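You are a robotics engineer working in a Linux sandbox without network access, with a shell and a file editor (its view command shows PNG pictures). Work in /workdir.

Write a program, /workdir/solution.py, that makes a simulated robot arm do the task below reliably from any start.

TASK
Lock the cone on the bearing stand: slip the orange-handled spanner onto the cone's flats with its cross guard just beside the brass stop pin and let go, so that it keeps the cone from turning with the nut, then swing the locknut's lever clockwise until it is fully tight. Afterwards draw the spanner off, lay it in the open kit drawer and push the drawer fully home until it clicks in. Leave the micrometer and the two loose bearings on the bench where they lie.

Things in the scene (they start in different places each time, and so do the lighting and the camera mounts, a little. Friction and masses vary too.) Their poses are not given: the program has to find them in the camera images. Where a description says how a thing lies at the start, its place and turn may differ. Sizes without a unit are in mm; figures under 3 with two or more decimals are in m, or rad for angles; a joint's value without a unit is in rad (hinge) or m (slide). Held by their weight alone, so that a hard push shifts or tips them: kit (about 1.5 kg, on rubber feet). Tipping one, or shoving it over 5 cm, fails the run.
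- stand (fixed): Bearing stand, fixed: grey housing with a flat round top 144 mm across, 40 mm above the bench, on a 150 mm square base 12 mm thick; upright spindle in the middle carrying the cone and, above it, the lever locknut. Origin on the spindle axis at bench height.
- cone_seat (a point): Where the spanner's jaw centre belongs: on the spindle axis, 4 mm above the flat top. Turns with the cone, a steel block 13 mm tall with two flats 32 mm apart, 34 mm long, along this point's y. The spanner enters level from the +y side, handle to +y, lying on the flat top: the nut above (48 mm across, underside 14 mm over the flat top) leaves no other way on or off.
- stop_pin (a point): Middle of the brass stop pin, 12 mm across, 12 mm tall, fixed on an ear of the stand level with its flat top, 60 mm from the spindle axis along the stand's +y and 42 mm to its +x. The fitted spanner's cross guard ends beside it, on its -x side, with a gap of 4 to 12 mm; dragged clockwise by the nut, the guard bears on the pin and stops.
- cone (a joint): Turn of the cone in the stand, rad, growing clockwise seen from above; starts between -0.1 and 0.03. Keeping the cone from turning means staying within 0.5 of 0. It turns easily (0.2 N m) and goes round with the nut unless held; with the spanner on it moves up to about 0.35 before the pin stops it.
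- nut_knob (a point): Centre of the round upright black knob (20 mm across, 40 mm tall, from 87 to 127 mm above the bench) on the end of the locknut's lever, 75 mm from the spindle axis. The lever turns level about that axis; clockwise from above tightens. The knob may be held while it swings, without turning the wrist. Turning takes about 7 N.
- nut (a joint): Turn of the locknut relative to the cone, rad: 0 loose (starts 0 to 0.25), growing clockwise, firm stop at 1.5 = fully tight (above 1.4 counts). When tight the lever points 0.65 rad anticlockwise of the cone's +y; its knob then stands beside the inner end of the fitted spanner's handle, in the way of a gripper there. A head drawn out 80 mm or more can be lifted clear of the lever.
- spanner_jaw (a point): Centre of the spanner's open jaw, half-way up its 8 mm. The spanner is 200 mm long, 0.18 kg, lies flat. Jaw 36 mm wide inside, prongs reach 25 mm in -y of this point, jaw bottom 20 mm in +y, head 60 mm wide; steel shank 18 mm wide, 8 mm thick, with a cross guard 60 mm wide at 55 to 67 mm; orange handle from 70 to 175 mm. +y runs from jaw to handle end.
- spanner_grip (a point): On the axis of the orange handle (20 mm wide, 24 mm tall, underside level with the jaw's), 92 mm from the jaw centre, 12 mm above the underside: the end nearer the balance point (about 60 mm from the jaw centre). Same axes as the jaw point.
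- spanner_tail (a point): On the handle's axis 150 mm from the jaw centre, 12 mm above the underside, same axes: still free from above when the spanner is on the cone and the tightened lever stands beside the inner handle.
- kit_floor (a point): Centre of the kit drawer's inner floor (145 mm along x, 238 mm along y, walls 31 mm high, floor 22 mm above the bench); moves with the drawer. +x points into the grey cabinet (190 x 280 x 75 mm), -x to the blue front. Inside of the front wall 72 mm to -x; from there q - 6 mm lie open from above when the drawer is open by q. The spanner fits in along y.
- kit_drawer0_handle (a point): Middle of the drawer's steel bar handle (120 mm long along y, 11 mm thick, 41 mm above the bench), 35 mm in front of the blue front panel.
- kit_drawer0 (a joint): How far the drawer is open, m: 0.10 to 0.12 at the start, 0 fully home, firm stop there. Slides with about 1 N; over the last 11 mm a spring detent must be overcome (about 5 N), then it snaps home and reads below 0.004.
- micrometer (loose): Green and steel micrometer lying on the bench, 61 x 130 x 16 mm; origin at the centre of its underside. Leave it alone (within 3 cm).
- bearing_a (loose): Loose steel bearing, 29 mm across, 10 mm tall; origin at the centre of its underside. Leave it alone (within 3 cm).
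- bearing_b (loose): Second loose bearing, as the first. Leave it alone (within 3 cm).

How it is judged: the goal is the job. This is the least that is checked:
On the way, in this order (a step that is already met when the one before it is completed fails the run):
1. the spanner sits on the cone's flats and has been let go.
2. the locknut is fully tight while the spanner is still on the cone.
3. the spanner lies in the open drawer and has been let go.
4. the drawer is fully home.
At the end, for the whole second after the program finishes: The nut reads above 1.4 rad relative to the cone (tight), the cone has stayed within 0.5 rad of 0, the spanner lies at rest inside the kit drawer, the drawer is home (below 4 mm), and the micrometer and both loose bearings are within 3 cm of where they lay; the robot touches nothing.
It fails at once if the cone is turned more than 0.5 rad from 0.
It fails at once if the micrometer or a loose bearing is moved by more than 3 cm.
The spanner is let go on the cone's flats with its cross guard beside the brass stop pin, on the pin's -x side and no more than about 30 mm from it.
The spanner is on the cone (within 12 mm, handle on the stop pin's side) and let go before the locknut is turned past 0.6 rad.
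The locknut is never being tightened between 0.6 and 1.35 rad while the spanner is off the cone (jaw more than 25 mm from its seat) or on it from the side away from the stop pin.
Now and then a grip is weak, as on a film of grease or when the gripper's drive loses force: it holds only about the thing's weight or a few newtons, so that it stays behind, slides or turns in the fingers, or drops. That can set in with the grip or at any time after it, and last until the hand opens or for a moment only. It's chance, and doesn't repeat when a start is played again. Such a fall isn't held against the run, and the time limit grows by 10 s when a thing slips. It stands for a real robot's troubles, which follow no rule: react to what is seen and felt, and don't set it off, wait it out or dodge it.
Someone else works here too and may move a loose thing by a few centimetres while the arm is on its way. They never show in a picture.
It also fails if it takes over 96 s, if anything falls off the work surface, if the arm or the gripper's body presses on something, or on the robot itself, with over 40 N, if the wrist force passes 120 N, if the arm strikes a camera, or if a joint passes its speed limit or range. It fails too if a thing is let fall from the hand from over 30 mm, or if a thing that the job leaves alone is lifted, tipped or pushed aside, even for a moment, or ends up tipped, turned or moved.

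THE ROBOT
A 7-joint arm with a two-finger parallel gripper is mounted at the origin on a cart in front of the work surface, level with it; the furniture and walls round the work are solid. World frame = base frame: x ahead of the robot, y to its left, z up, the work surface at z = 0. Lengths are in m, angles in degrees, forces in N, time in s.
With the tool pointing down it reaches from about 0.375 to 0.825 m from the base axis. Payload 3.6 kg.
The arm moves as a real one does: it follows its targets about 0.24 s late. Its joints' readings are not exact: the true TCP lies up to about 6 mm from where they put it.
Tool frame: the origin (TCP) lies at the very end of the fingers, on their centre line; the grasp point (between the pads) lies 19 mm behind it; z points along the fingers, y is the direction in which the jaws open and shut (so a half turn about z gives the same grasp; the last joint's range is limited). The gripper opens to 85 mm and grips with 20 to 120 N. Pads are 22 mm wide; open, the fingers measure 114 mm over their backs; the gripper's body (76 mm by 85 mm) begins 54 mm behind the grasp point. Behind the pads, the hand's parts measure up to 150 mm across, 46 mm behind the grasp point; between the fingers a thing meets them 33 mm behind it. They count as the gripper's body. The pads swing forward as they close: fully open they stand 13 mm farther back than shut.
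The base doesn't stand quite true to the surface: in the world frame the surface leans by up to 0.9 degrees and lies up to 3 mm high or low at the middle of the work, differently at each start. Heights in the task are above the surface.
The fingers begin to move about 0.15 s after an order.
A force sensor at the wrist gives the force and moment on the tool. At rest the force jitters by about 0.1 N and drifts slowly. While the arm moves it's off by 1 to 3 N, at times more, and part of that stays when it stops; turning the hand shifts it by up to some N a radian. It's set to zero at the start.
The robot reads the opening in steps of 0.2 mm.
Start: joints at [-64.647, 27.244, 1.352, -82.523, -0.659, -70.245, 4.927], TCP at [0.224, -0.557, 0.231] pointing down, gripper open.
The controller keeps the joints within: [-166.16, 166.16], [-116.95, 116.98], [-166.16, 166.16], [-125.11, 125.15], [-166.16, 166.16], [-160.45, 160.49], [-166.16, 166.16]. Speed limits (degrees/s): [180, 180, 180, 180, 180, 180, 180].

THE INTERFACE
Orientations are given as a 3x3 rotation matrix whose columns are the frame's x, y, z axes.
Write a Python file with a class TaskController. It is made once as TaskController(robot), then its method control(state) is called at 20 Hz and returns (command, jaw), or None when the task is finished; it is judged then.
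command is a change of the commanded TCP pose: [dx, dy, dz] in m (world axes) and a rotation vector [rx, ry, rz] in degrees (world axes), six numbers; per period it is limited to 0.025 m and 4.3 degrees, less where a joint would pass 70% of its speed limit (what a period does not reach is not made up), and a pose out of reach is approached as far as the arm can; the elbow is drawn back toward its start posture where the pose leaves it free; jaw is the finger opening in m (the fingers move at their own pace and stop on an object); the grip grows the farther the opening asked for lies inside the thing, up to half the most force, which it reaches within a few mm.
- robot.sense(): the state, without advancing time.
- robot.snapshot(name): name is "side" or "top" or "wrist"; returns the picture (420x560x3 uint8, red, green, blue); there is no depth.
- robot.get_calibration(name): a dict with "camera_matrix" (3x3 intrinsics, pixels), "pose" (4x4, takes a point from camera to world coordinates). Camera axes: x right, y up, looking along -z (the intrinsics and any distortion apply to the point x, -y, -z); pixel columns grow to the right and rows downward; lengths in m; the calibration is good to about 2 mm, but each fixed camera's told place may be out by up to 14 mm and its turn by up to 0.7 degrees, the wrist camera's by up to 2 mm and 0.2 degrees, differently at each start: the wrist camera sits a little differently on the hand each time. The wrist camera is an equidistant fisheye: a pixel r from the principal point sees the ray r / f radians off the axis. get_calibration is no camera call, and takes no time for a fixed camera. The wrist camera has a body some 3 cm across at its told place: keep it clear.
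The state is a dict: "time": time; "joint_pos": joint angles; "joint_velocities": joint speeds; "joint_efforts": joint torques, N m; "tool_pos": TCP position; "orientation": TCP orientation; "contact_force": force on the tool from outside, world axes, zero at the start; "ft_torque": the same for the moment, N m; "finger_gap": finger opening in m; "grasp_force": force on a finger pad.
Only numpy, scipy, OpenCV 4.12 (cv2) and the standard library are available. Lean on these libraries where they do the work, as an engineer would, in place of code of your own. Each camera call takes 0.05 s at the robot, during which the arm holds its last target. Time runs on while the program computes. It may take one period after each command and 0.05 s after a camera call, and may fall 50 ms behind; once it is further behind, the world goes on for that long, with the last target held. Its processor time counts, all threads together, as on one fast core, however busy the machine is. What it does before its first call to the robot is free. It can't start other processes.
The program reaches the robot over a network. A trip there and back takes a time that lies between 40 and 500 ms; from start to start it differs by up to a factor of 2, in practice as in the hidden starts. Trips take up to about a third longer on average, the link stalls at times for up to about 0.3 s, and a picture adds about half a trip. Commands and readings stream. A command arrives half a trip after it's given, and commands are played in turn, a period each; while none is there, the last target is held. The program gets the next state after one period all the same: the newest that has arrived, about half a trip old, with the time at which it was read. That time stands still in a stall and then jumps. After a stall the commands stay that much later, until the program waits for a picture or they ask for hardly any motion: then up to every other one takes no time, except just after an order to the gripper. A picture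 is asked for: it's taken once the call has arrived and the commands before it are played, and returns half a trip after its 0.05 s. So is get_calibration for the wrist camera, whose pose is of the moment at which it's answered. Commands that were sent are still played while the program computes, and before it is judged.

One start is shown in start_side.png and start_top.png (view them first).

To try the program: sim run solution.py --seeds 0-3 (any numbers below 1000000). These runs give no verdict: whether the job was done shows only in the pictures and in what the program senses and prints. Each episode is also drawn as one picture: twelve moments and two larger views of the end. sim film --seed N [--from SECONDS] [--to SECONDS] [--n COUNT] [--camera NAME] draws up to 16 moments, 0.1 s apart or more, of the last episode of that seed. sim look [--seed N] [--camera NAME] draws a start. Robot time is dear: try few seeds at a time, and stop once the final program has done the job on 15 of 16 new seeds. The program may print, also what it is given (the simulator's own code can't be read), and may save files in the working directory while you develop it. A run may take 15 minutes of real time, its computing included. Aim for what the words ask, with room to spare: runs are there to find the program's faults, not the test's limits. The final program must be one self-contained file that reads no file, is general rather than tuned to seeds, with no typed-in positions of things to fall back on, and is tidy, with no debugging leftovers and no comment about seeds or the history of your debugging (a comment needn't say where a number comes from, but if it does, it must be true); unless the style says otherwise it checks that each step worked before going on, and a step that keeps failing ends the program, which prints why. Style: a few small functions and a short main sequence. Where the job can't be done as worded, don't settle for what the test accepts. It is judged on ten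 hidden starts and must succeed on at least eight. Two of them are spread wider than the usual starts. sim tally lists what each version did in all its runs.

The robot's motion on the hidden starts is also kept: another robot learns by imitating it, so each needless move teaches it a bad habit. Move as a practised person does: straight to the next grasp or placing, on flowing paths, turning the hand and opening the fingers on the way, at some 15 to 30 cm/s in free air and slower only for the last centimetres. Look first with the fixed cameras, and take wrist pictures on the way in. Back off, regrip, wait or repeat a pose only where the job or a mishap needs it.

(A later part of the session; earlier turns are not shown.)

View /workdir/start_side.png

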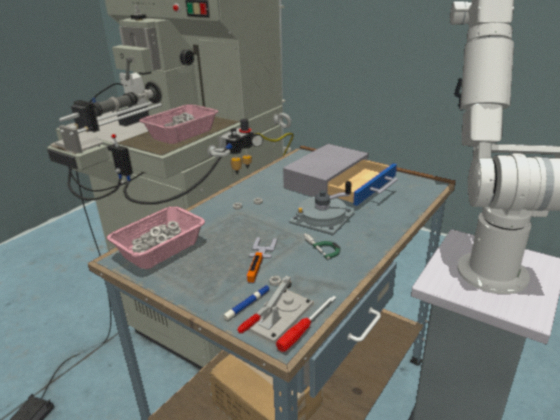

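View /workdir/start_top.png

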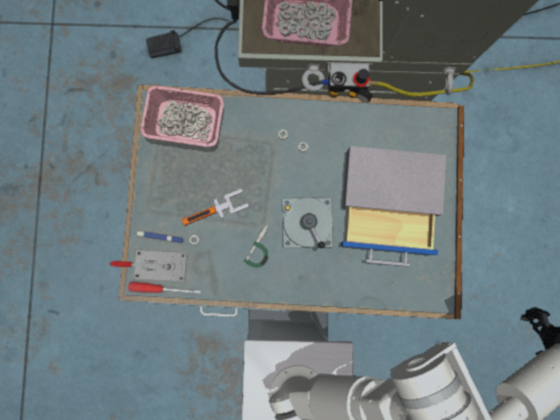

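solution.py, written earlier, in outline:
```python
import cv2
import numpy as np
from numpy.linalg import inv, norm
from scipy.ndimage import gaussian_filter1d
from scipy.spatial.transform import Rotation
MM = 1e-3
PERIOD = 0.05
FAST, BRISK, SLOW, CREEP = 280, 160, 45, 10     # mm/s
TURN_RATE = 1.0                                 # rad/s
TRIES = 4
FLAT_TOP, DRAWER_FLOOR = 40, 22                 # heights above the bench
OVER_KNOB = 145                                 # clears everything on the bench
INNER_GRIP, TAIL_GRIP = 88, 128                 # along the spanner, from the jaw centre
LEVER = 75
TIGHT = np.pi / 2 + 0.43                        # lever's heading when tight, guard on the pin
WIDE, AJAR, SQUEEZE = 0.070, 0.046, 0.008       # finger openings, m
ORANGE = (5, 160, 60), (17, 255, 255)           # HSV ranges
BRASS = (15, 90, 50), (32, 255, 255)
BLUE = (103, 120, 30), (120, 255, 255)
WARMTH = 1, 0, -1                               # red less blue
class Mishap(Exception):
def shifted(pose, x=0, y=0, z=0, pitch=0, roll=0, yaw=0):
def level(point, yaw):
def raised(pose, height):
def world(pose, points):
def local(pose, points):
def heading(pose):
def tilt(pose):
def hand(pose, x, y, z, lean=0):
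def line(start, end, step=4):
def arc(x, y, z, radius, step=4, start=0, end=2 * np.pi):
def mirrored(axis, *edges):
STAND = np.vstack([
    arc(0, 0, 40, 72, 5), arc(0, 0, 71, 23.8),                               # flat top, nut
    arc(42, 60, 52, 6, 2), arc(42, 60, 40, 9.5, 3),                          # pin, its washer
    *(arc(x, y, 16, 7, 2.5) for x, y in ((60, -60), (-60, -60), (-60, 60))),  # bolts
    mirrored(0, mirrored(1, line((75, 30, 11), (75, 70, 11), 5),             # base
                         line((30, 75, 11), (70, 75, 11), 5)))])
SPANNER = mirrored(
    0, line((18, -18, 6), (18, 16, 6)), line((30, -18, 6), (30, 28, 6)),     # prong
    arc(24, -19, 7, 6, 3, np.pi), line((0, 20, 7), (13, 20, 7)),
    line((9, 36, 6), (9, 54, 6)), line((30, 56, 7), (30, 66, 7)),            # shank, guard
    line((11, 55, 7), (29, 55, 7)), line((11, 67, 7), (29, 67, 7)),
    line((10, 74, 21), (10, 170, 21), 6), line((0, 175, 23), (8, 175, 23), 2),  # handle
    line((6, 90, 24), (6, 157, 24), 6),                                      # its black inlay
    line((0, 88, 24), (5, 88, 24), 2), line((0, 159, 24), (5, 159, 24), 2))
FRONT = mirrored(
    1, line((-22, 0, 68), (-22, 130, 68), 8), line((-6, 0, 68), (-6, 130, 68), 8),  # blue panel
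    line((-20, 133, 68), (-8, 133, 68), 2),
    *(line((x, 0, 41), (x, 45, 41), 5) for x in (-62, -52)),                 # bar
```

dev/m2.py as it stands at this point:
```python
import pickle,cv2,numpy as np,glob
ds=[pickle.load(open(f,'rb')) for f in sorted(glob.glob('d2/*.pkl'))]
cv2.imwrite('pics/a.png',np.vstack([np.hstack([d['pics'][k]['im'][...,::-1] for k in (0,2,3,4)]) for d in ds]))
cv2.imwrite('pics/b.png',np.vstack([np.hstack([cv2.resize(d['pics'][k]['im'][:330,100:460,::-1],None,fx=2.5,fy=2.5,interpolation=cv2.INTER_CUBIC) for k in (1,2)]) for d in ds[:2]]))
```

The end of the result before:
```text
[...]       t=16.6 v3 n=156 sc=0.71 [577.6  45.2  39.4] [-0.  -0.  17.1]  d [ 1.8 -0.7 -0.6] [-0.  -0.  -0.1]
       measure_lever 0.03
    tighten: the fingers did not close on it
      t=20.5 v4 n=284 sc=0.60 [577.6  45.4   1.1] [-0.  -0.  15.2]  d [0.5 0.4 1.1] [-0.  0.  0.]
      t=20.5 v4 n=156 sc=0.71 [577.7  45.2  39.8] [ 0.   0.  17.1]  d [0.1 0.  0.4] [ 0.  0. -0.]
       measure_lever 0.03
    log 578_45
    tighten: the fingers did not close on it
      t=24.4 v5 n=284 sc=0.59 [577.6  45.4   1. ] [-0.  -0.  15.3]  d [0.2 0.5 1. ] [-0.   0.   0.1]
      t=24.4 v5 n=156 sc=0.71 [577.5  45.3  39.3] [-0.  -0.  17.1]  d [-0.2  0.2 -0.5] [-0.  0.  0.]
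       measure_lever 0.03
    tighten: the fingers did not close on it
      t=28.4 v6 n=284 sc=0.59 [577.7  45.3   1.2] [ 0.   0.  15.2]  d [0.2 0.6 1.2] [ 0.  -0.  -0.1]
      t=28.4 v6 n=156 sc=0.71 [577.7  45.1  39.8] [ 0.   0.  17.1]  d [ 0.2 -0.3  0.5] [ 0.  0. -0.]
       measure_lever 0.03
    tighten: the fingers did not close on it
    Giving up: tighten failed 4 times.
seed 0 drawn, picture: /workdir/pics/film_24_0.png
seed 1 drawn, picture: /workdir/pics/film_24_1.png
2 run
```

```bash
cd /workdir; cat > dev/v.py <<'E'
import sys,pickle; sys.path.insert(0,'.')
from solution import *
L=pickle.load(open(f'logs/{sys.argv[1]}.pkl','rb'))
ks=[int(k) for k in sys.argv[2].split(',')] if len(sys.argv)>2 else range(len(L['views']))
ims=[]; z=float(sys.argv[3]) if len(sys.argv)>3 else 1
for k in ks:
    t,im,K,P,H=L['views'][k]; v=View(im,K,P,True); im=cv2.resize(im[...,::-1],None,fx=z,fy=z,interpolation=cv2.INTER_CUBIC); best={}
    for f in L['fits']:
        if f[0]==k and f[4]>best.get(len(f[3]),[0]*5)[4]: best[len(f[3])]=f
    for f in best.values():
        for p in v.project(world(f[2],f[3][:,0])): cv2.circle(im,tuple(((p+.5)*z-.5).round().astype(int).tolist()),int(z>1.2),(0,255,0),-1)
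    cv2.putText(im,f'v{k} t={t:.1f}',(5,15),0,.5,(0,255,255)); ims.append(im)
c=min(len(ims),3 if z<1.3 else 2)
while len(ims)%c: ims.append(ims[0]*0)
cv2.imwrite('pics/a.png',np.vstack([np.hstack(ims[i:i+c]) for i in range(0,len(ims),c)]))
E
cat > dev/l.py <<'E'
import sys,pickle; sys.path.insert(0,'.')
from solution import *
np.set_printoptions(precision=1,suppress=True,linewidth=200,floatmode='fixed')
L=pickle.load(open(f'logs/{sys.argv[1]}.pkl','rb')); a,b=map(float,sys.argv[2:4]); n=int(sys.argv[4]) if len(sys.argv)>4 else 2
for s,T,j,nm in L['log'][::n]:
    if a<=s['time']<=b: print(f"{s['time']:.2f}",T[:3,3]*1e3,s['tool_pos']*1e3,'F',s['contact_force'],'M',s['ft_torque']*100,f"g{s['finger_gap']*1e3:.1f} {s['grasp_force']:.0f}",nm.split('/',1)[-1])
E
python3 dev/v.py 579_79; python3 dev/l.py 579_79 17 21.5; echo;python3 dev/l.py 579_79 23 33 3
```

View /workdir/pics/a.png

View /workdir/pics/film_24_0.png

```text
17.07 [554.6 118.1 166.1] [557.9 120.7 167.5] F [ 4.6 -2.4 -0.1] M [ -7.7 -16.4   0.2] g46.0 0 move/feel
17.18 [546.6 110.3 162.6] [557.9 120.5 167.5] F [ 4.5 -2.3 -0.1] M [ -7.7 -16.1   0.4] g46.0 0 move/feel
17.27 [535.8 100.0 157.9] [558.0 120.0 167.0] F [ 7.3 -1.8 -0.9] M [ -2.9 -35.4   0.1] g46.0 0 move/feel
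17.38 [524.8  89.4 153.1] [554.2 117.4 165.4] F [ 4.7 -2.2 -0.6] M [ -5.2 -17.3   0.8] g46.0 0 move/feel
17.48 [514.3  79.3 148.1] [547.5 110.8 162.6] F [ 5.3 -1.6 -0.9] M [ -6.5 -15.9   0.7] g46.0 0 move/feel
17.57 [506.9  72.3 141.6] [538.7 101.9 158.9] F [ 4.3 -1.4 -1.0] M [ -6.4 -16.6  -0.0] g46.0 0 move/feel
17.68 [504.5  70.0 132.8] [529.0  92.3 154.7] F [ 3.8 -1.4 -0.2] M [ -6.4 -15.0   0.7] g46.0 0 move/feel
17.77 [504.4  69.8 122.8] [519.7  83.1 149.7] F [ 4.0 -2.2 -0.4] M [ -8.1 -13.8   0.6] g46.0 0 move/feel
17.88 [504.4  69.8 113.0] [511.5  76.2 143.2] F [ 4.4 -2.1 -0.7] M [ -8.7 -12.2   0.4] g46.0 0 move/feel
17.98 [504.4  69.8 105.5] [508.2  72.4 136.6] F [ 3.7 -2.3  0.8] M [ -9.7 -12.9   0.3] g46.0 0 move/feel
18.07 [504.4  69.8 102.6] [506.7  70.8 128.2] F [ 4.3 -1.7  0.1] M [ -7.4 -15.0   0.6] g46.0 0 move/feel
18.18 [504.4  69.8 102.3] [505.6  70.2 118.7] F [ 4.2 -2.7 -0.9] M [ -8.2 -15.8   0.7] g46.0 0 move/feel
18.27 [504.4  69.8 102.3] [504.9  69.7 111.1] F [ 4.6 -2.5 -0.4] M [ -7.3 -16.2   0.2] g46.0 0 move/feel
18.38 [504.4  69.8 102.3] [504.7  69.4 106.6] F [ 4.5 -2.2  0.3] M [ -7.9 -14.9   0.0] g46.0 0 move/feel
18.47 [504.4  69.8 102.3] [504.6  69.2 104.5] F [ 4.6 -2.5 -0.2] M [ -8.2 -16.4  -0.1] g46.0 0 move/feel
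18.57 [504.4  69.8 102.3] [504.6  69.2 103.3] F [ 4.4 -2.3  0.3] M [ -7.9 -16.5   0.1] g46.0 0 grip
18.68 [504.4  69.8 102.3] [504.6  69.1 102.8] F [ 4.5 -2.2 -0.1] M [ -7.4 -15.9   0.3] g46.0 0 grip
18.77 [504.4  69.8 102.3] [504.6  69.1 102.6] F [ 4.2 -2.3 -0.1] M [ -7.1 -15.0   0.3] g46.0 0 grip
18.88 [504.4  69.8 102.3] [504.6  69.1 102.5] F [ 4.4 -2.3 -0.3] M [ -7.4 -15.1   0.2] g34.0 0 grip
18.98 [504.4  69.8 102.3] [504.2  69.0 102.4] F [-5.0 -2.3  7.3] M [ -7.9 130.7  -1.6] g19.1 19 grip
19.07 [504.3  70.0 102.3] [504.0  69.0 102.4] F [-0.7 -2.3  7.3] M [-5.2 55.7  0.8] g18.1 61 move/feel
19.18 [504.2  72.0 102.3] [504.0  68.9 102.4] F [-1.0 -1.6  7.9] M [ 1.8 69.1  1.7] g18.1 61 move/feel
19.27 [504.0  77.4 102.3] [504.0  68.9 102.4] F [-0.9 -1.4  7.5] M [ 6.2 64.7  3.2] g18.1 61 move/feel
19.38 [504.3  84.8 102.3] [504.0  68.9 102.4] F [-0.9 -1.8  7.3] M [ 0.8 62.6  2.9] g18.1 61 move/feel
19.48 [505.3  92.2 102.3] [503.9  69.4 102.4] F [ 0.7 -4.3  6.6] M [-52.9  32.7   6.4] g18.1 61 move/feel
19.57 [507.0  99.4 102.3] [503.8  69.4 102.3] F [ 0.4 -3.6  9.4] M [-29.8  40.8  17.7] g18.1 62 move/feel
19.68 [509.4 106.5 102.3] [503.6  71.6 102.2] F [-0.1 -6.7  9.1] M [-109.3   37.3  -17.7] g18.1 62 move/feel
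19.77 [512.5 113.3 102.3] [503.6  74.9 102.3] F [ -3.6 -15.3  13.5] M [-273.0   94.5  -73.4] g18.1 62 move/feel
19.88 [516.3 119.7 102.3] [503.6  78.7 102.2] F [ -9.8 -19.6  17.6] M [-359.2  195.1 -103.1] g18.1 62 move/feel
19.98 [520.7 125.8 102.3] [504.0  84.3 101.9] F [-15.8 -17.3  22.1] M [-294.2  325.4  -97.5] g18.1 62 move/feel
20.07 [525.7 131.3 102.3] [504.8  91.5 101.6] F [-21.9 -15.3  27.0] M [-297.6  453.8  -91.7] g18.3 64 move/feel
20.18 [531.2 136.4 102.3] [506.5  99.7 101.3] F [-27.4 -12.3  34.1] M [-219.9  567.3  -82.2] g18.3 66 move/feel
20.27 [513.1 111.5 101.5] [509.4 109.2 101.2] F [-29.8  -7.5  33.2] M [-132.9  610.2  -94.1] g18.3 65 move/feel/stop
20.37 [508.1 104.7 101.3] [514.0 120.5 101.0] F [-22.7  -6.4  28.4] M [-139.3  482.4 -102.6] g18.3 62 move/feel/stop
20.48 [507.8 104.3 101.3] [514.7 121.7 101.0] F [-20.6   1.4  29.8] M [  5.7 437.1 -94.2] g18.3 63 move/feel/stop
20.57 [507.8 104.3 101.3] [513.1 118.9 101.0] F [-11.2   8.4  27.3] M [169.5 235.0 -27.7] g18.1 63 move/feel/stop
20.68 [507.8 104.3 101.3] [511.5 116.0 101.1] F [-3.5 12.6 22.3] M [276.0  85.2  38.3] g18.1 63 move/feel/stop
20.77 [507.8 104.3 101.3] [511.0 114.9 101.1] F [-2.1 14.9 22.1] M [326.8  50.1  62.2] g18.1 63 move/feel/stop
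20.88 [507.8 104.3 101.3] [510.8 114.6 101.1] F [-1.0 15.4 21.7] M [340.9  33.8  69.5] g18.1 62 move/feel/stop
20.98 [507.8 104.3 101.3] [510.6 114.3 101.1] F [-0.0 15.9 20.7] M [350.5  13.5  77.3] g18.1 62 move/feel/stop
21.07 [507.8 104.3 101.3] [510.6 114.1 101.1] F [ 0.5 16.1 20.5] M [353.9   5.7  79.9] g18.1 62 move/feel/stop
21.17 [507.8 104.3 101.3] [510.5 114.1 101.1] F [ 0.5 16.4 20.6] M [358.5   3.3  82.4] g18.1 62 move/feel/stop
21.27 [507.8 104.3 101.3] [510.5 113.9 101.1] F [ 0.4 16.2 20.9] M [351.9   6.4  79.3] g18.1 62 let_go/release
21.38 [507.8 104.3 101.3] [510.4 113.8 101.1] F [ 0.3 16.3 21.0] M [356.1   5.5  80.7] g18.1 62 let_go/release
21.48 [507.8 104.3 101.3] [510.4 113.8 101.1] F [ 0.3 16.6 20.8] M [359.2   5.8  82.4] g18.1 62 let_go/release

23.42 [549.6 117.4 163.2] [558.4 119.2 167.4] F [ 4.3 -2.3 -0.1] M [ -6.7 -15.0   0.5] g46.0 0 move/feel
23.57 [529.9 113.2 153.7] [558.5 119.2 167.3] F [ 4.9 -2.3  0.4] M [ -7.7 -16.7   0.5] g46.0 0 move/feel
23.72 [513.7 109.8 142.4] [550.8 116.9 161.4] F [ 4.5 -2.2  0.4] M [ -6.9 -18.9   0.3] g46.0 0 move/feel
23.88 [510.3 109.1 128.2] [534.6 113.5 153.8] F [ 4.5 -2.5  0.3] M [ -8.2 -14.4   0.9] g46.0 0 move/feel
24.02 [510.3 109.1 113.3] [520.4 110.7 143.3] F [ 4.0 -1.6 -0.5] M [ -5.9 -14.6  -0.0] g46.0 0 move/feel
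24.18 [510.3 109.1 103.7] [514.0 109.5 132.6] F [ 4.4 -2.5  0.7] M [ -8.1 -14.5  -0.2] g46.0 0 move/feel
24.32 [510.3 109.1 102.4] [511.8 109.3 119.0] F [ 4.3 -2.5  0.9] M [ -8.1 -15.8  -0.3] g46.0 0 move/feel
24.48 [510.3 109.1 102.4] [510.9 109.2 108.8] F [ 3.9 -2.3 -0.3] M [ -7.0 -14.4   0.5] g46.0 0 move/feel
24.62 [510.3 109.1 102.4] [510.6 109.2 104.5] F [ 4.7 -2.1  0.0] M [ -6.6 -15.8   0.1] g46.0 0 move/feel
24.77 [510.3 109.1 102.4] [510.6 109.2 103.1] F [ 3.9 -2.0 -0.0] M [ -6.1 -14.7   0.2] g46.0 0 grip
24.93 [510.3 109.1 102.4] [510.5 109.2 102.7] F [ 4.0 -2.1 -0.1] M [ -6.8 -14.2   0.2] g46.0 0 grip
25.07 [510.3 109.1 102.4] [510.5 109.1 102.5] F [ 4.3 -2.1 -0.2] M [ -6.6 -13.9   0.4] g27.7 0 grip
25.22 [510.3 109.2 102.4] [510.3 109.4 102.5] F [ 0.7 -1.8  5.2] M [-5.6 44.2 -0.6] g18.1 61 move/feel
25.38 [512.3 113.1 102.4] [510.2 109.3 102.5] F [ 1.0 -1.7  4.7] M [-3.3 36.3  0.1] g18.1 61 move/feel
25.52 [517.7 122.0 102.4] [510.2 109.5 102.4] F [ 1.4 -2.7  6.2] M [-24.1  19.5   0.1] g18.1 61 move/feel
25.68 [524.8 130.7 102.4] [510.6 110.7 102.0] F [-3.5 -3.9 14.0] M [-63.4  90.7 -17.2] g18.1 63 move/feel
25.82 [533.1 138.2 102.4] [512.1 113.3 102.0] F [-15.5  -4.4  22.7] M [-85.6 312.7 -67.6] g18.1 64 move/feel
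25.98 [542.5 144.4 102.4] [515.0 119.0 101.5] F [-26.5  -6.6  31.2] M [-137.8  519.8 -108.0] g18.1 67 move/feel
26.12 [552.0 149.0 102.4] [522.4 131.0 101.0] F [-21.6  -5.4  25.4] M [-111.6  463.3 -108.2] g18.1 68 move/feel
26.27 [556.3 150.6 102.4] [531.0 140.5 100.9] F [-23.5   0.1  25.5] M [ -17.4  497.1 -117.0] g18.1 67 move/feel
26.43 [556.5 150.7 102.4] [539.3 147.5 100.8] F [-23.1   2.1  25.3] M [  46.7  516.4 -139.8] g18.1 68 move/feel
26.57 [556.5 150.7 102.4] [544.2 151.0 100.7] F [-22.3   3.6  24.1] M [  66.4  502.7 -139.6] g18.1 69 move/feel
26.73 [556.5 150.7 102.4] [546.0 152.2 100.7] F [-21.9   3.2  23.1] M [  67.2  492.0 -139.5] g18.1 68 move/feel
26.88 [556.5 150.7 102.4] [546.5 152.5 100.7] F [-21.2   3.1  22.7] M [  68.6  478.2 -136.7] g18.1 68 move/feel
26.92 [556.5 150.7 102.4] [546.6 152.6 100.7] F [-22.0   3.5  22.9] M [  75.1  490.7 -139.5] g18.1 68 move/feel
27.18 [556.5 150.7 102.4] [546.7 152.7 100.6] F [-22.0   3.0  22.9] M [  63.1  493.2 -141.2] g18.1 68 move/feel
27.32 [556.5 150.7 102.4] [546.7 152.7 100.6] F [-21.8   3.0  22.9] M [  60.8  492.5 -141.7] g18.1 68 move/feel
27.48 [556.5 150.7 102.4] [546.7 152.7 100.6] F [-22.0   2.8  22.6] M [  55.5  490.7 -142.1] g18.1 67 move/feel
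27.62 [556.5 150.7 102.4] [546.7 152.7 100.6] F [-21.8   2.4  22.5] M [  51.9  491.1 -142.4] g18.1 67 move/feel
27.77 [556.5 150.7 102.4] [546.7 152.7 100.6] F [-21.9   2.2  22.2] M [  48.0  490.5 -142.5] g18.1 67 move/feel
27.93 [556.5 150.7 102.4] [546.7 152.7 100.6] F [-21.9   2.0  22.2] M [  46.1  490.5 -143.5] g18.1 67 move/feel
28.07 [556.6 150.7 102.4] [546.9 152.9 100.7] F [-20.3   2.4  21.8] M [  51.7  457.3 -132.3] g18.1 67 feel
28.22 [557.4 151.0 102.4] [546.9 152.9 100.7] F [-20.5   2.4  21.4] M [  49.9  460.4 -133.4] g18.1 67 feel
28.38 [558.9 151.4 102.4] [546.9 152.9 100.6] F [-20.3   1.9  21.4] M [  46.9  461.6 -133.5] g18.1 67 feel
28.52 [560.3 151.7 102.4] [547.3 153.2 100.6] F [-21.4   1.5  21.8] M [  38.6  480.6 -141.7] g18.1 67 feel
28.68 [561.8 152.1 102.4] [548.6 153.9 100.6] F [-20.9   2.5  21.9] M [  53.1  474.9 -140.1] g18.1 67 feel
28.82 [563.2 152.4 102.4] [550.1 154.7 100.6] F [-20.2   3.1  20.8] M [  67.7  451.7 -130.8] g18.1 66 feel
28.98 [564.7 152.7 102.4] [551.3 155.4 100.6] F [-20.2   4.8  22.6] M [  94.9  459.2 -131.7] g18.1 66 feel
29.12 [566.2 153.0 102.4] [552.8 156.1 100.6] F [-20.3   5.1  22.2] M [ 105.0  458.3 -132.6] g18.1 65 feel
29.27 [567.7 153.3 102.4] [554.4 156.8 100.6] F [-21.0   5.4  22.8] M [ 123.9  465.8 -131.0] g18.1 64 feel
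29.43 [569.1 153.5 102.4] [556.0 157.5 100.7] F [-20.2   5.5  21.1] M [ 113.5  462.8 -138.9] g18.1 63 feel
29.57 [570.6 153.6 102.4] [557.7 158.2 100.7] F [-19.8   6.3  20.5] M [ 129.5  449.4 -134.6] g18.1 62 feel
29.72 [572.1 153.8 102.4] [559.2 158.7 100.8] F [-18.8   6.5  19.9] M [ 134.9  440.3 -132.9] g18.1 61 feel
29.88 [573.6 153.9 102.4] [561.0 159.4 100.8] F [-18.3   7.8  21.0] M [ 163.9  424.9 -122.1] g18.1 58 feel
30.02 [575.1 154.0 102.4] [563.2 160.1 101.1] F [-15.1   7.8  18.6] M [ 164.0  370.6 -106.1] g17.9 56 feel
30.15 [576.6 154.1 102.4] [564.4 160.5 101.0] F [-16.2   8.1  19.3] M [ 167.0  388.3 -115.9] g17.9 56 feel
30.15 [578.1 154.1 102.4] [564.4 160.5 101.0] F [-16.2   8.1  19.3] M [ 167.0  388.3 -115.9] g17.9 56 feel
30.48 [579.6 154.1 102.4] [567.2 161.3 101.0] F [-16.1   9.1  19.1] M [ 183.8  389.3 -119.4] g17.9 57 feel
30.62 [581.1 154.1 102.4] [568.3 161.6 101.0] F [-16.4   9.2  19.1] M [ 189.7  392.1 -121.5] g17.9 57 feel
30.77 [582.6 154.0 102.4] [569.6 161.8 101.0] F [-16.2  10.1  19.5] M [ 197.5  391.0 -123.1] g17.7 58 feel
30.93 [583.7 154.0 102.4] [570.7 162.1 100.9] F [-17.6  10.0  20.1] M [ 203.7  417.4 -124.1] g17.7 58 feel
31.07 [583.9 154.0 102.4] [571.6 162.4 100.8] F [-19.1  10.3  20.4] M [ 209.2  446.2 -121.1] g17.7 58 feel
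31.23 [583.9 154.0 102.4] [572.3 162.7 100.7] F [-20.7  10.8  21.6] M [ 213.9  486.4 -128.1] g17.7 58 feel
31.38 [583.9 154.0 102.4] [572.9 162.9 100.6] F [-21.5  10.9  21.6] M [ 216.5  500.0 -123.1] g17.7 58 feel
31.52 [583.9 154.0 102.4] [573.1 162.9 100.6] F [-22.1  11.0  22.0] M [ 217.3  509.8 -125.4] g17.7 58 feel
31.68 [583.9 154.0 102.4] [573.1 162.9 100.5] F [-22.3  11.0  22.1] M [ 216.6  514.4 -126.4] g17.7 58 feel
31.82 [583.9 154.0 102.4] [573.2 163.0 100.5] F [-22.2  11.0  22.2] M [ 216.2  514.7 -126.4] g17.7 58 feel
31.98 [583.9 154.0 102.4] [573.2 163.0 100.5] F [-22.4  10.9  22.2] M [ 216.6  515.5 -126.4] g17.7 58 feel
32.12 [583.9 154.0 102.4] [573.2 163.0 100.5] F [-22.4  11.0  22.4] M [ 216.2  517.3 -127.1] g17.7 58 feel
32.27 [583.9 154.0 102.4] [573.2 163.0 100.5] F [-22.5  11.0  22.2] M [ 215.4  518.3 -127.0] g17.7 58 feel
32.42 [583.9 154.0 102.4] [573.2 163.0 100.5] F [-22.4  11.0  22.3] M [ 215.2  519.6 -128.0] g17.7 58 feel
32.58 [583.9 154.0 102.4] [573.2 163.0 100.5] F [-22.5  10.9  22.4] M [ 215.4  519.9 -127.3] g17.7 58 feel
32.73 [583.9 154.0 102.4] [573.2 163.0 100.5] F [-21.9  11.1  22.5] M [ 217.5  507.6 -125.9] g17.7 58 feel
32.88 [583.9 154.0 102.4] [573.3 163.0 100.5] F [-22.1  11.1  22.4] M [ 218.5  510.2 -126.6] g17.7 58 feel
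```

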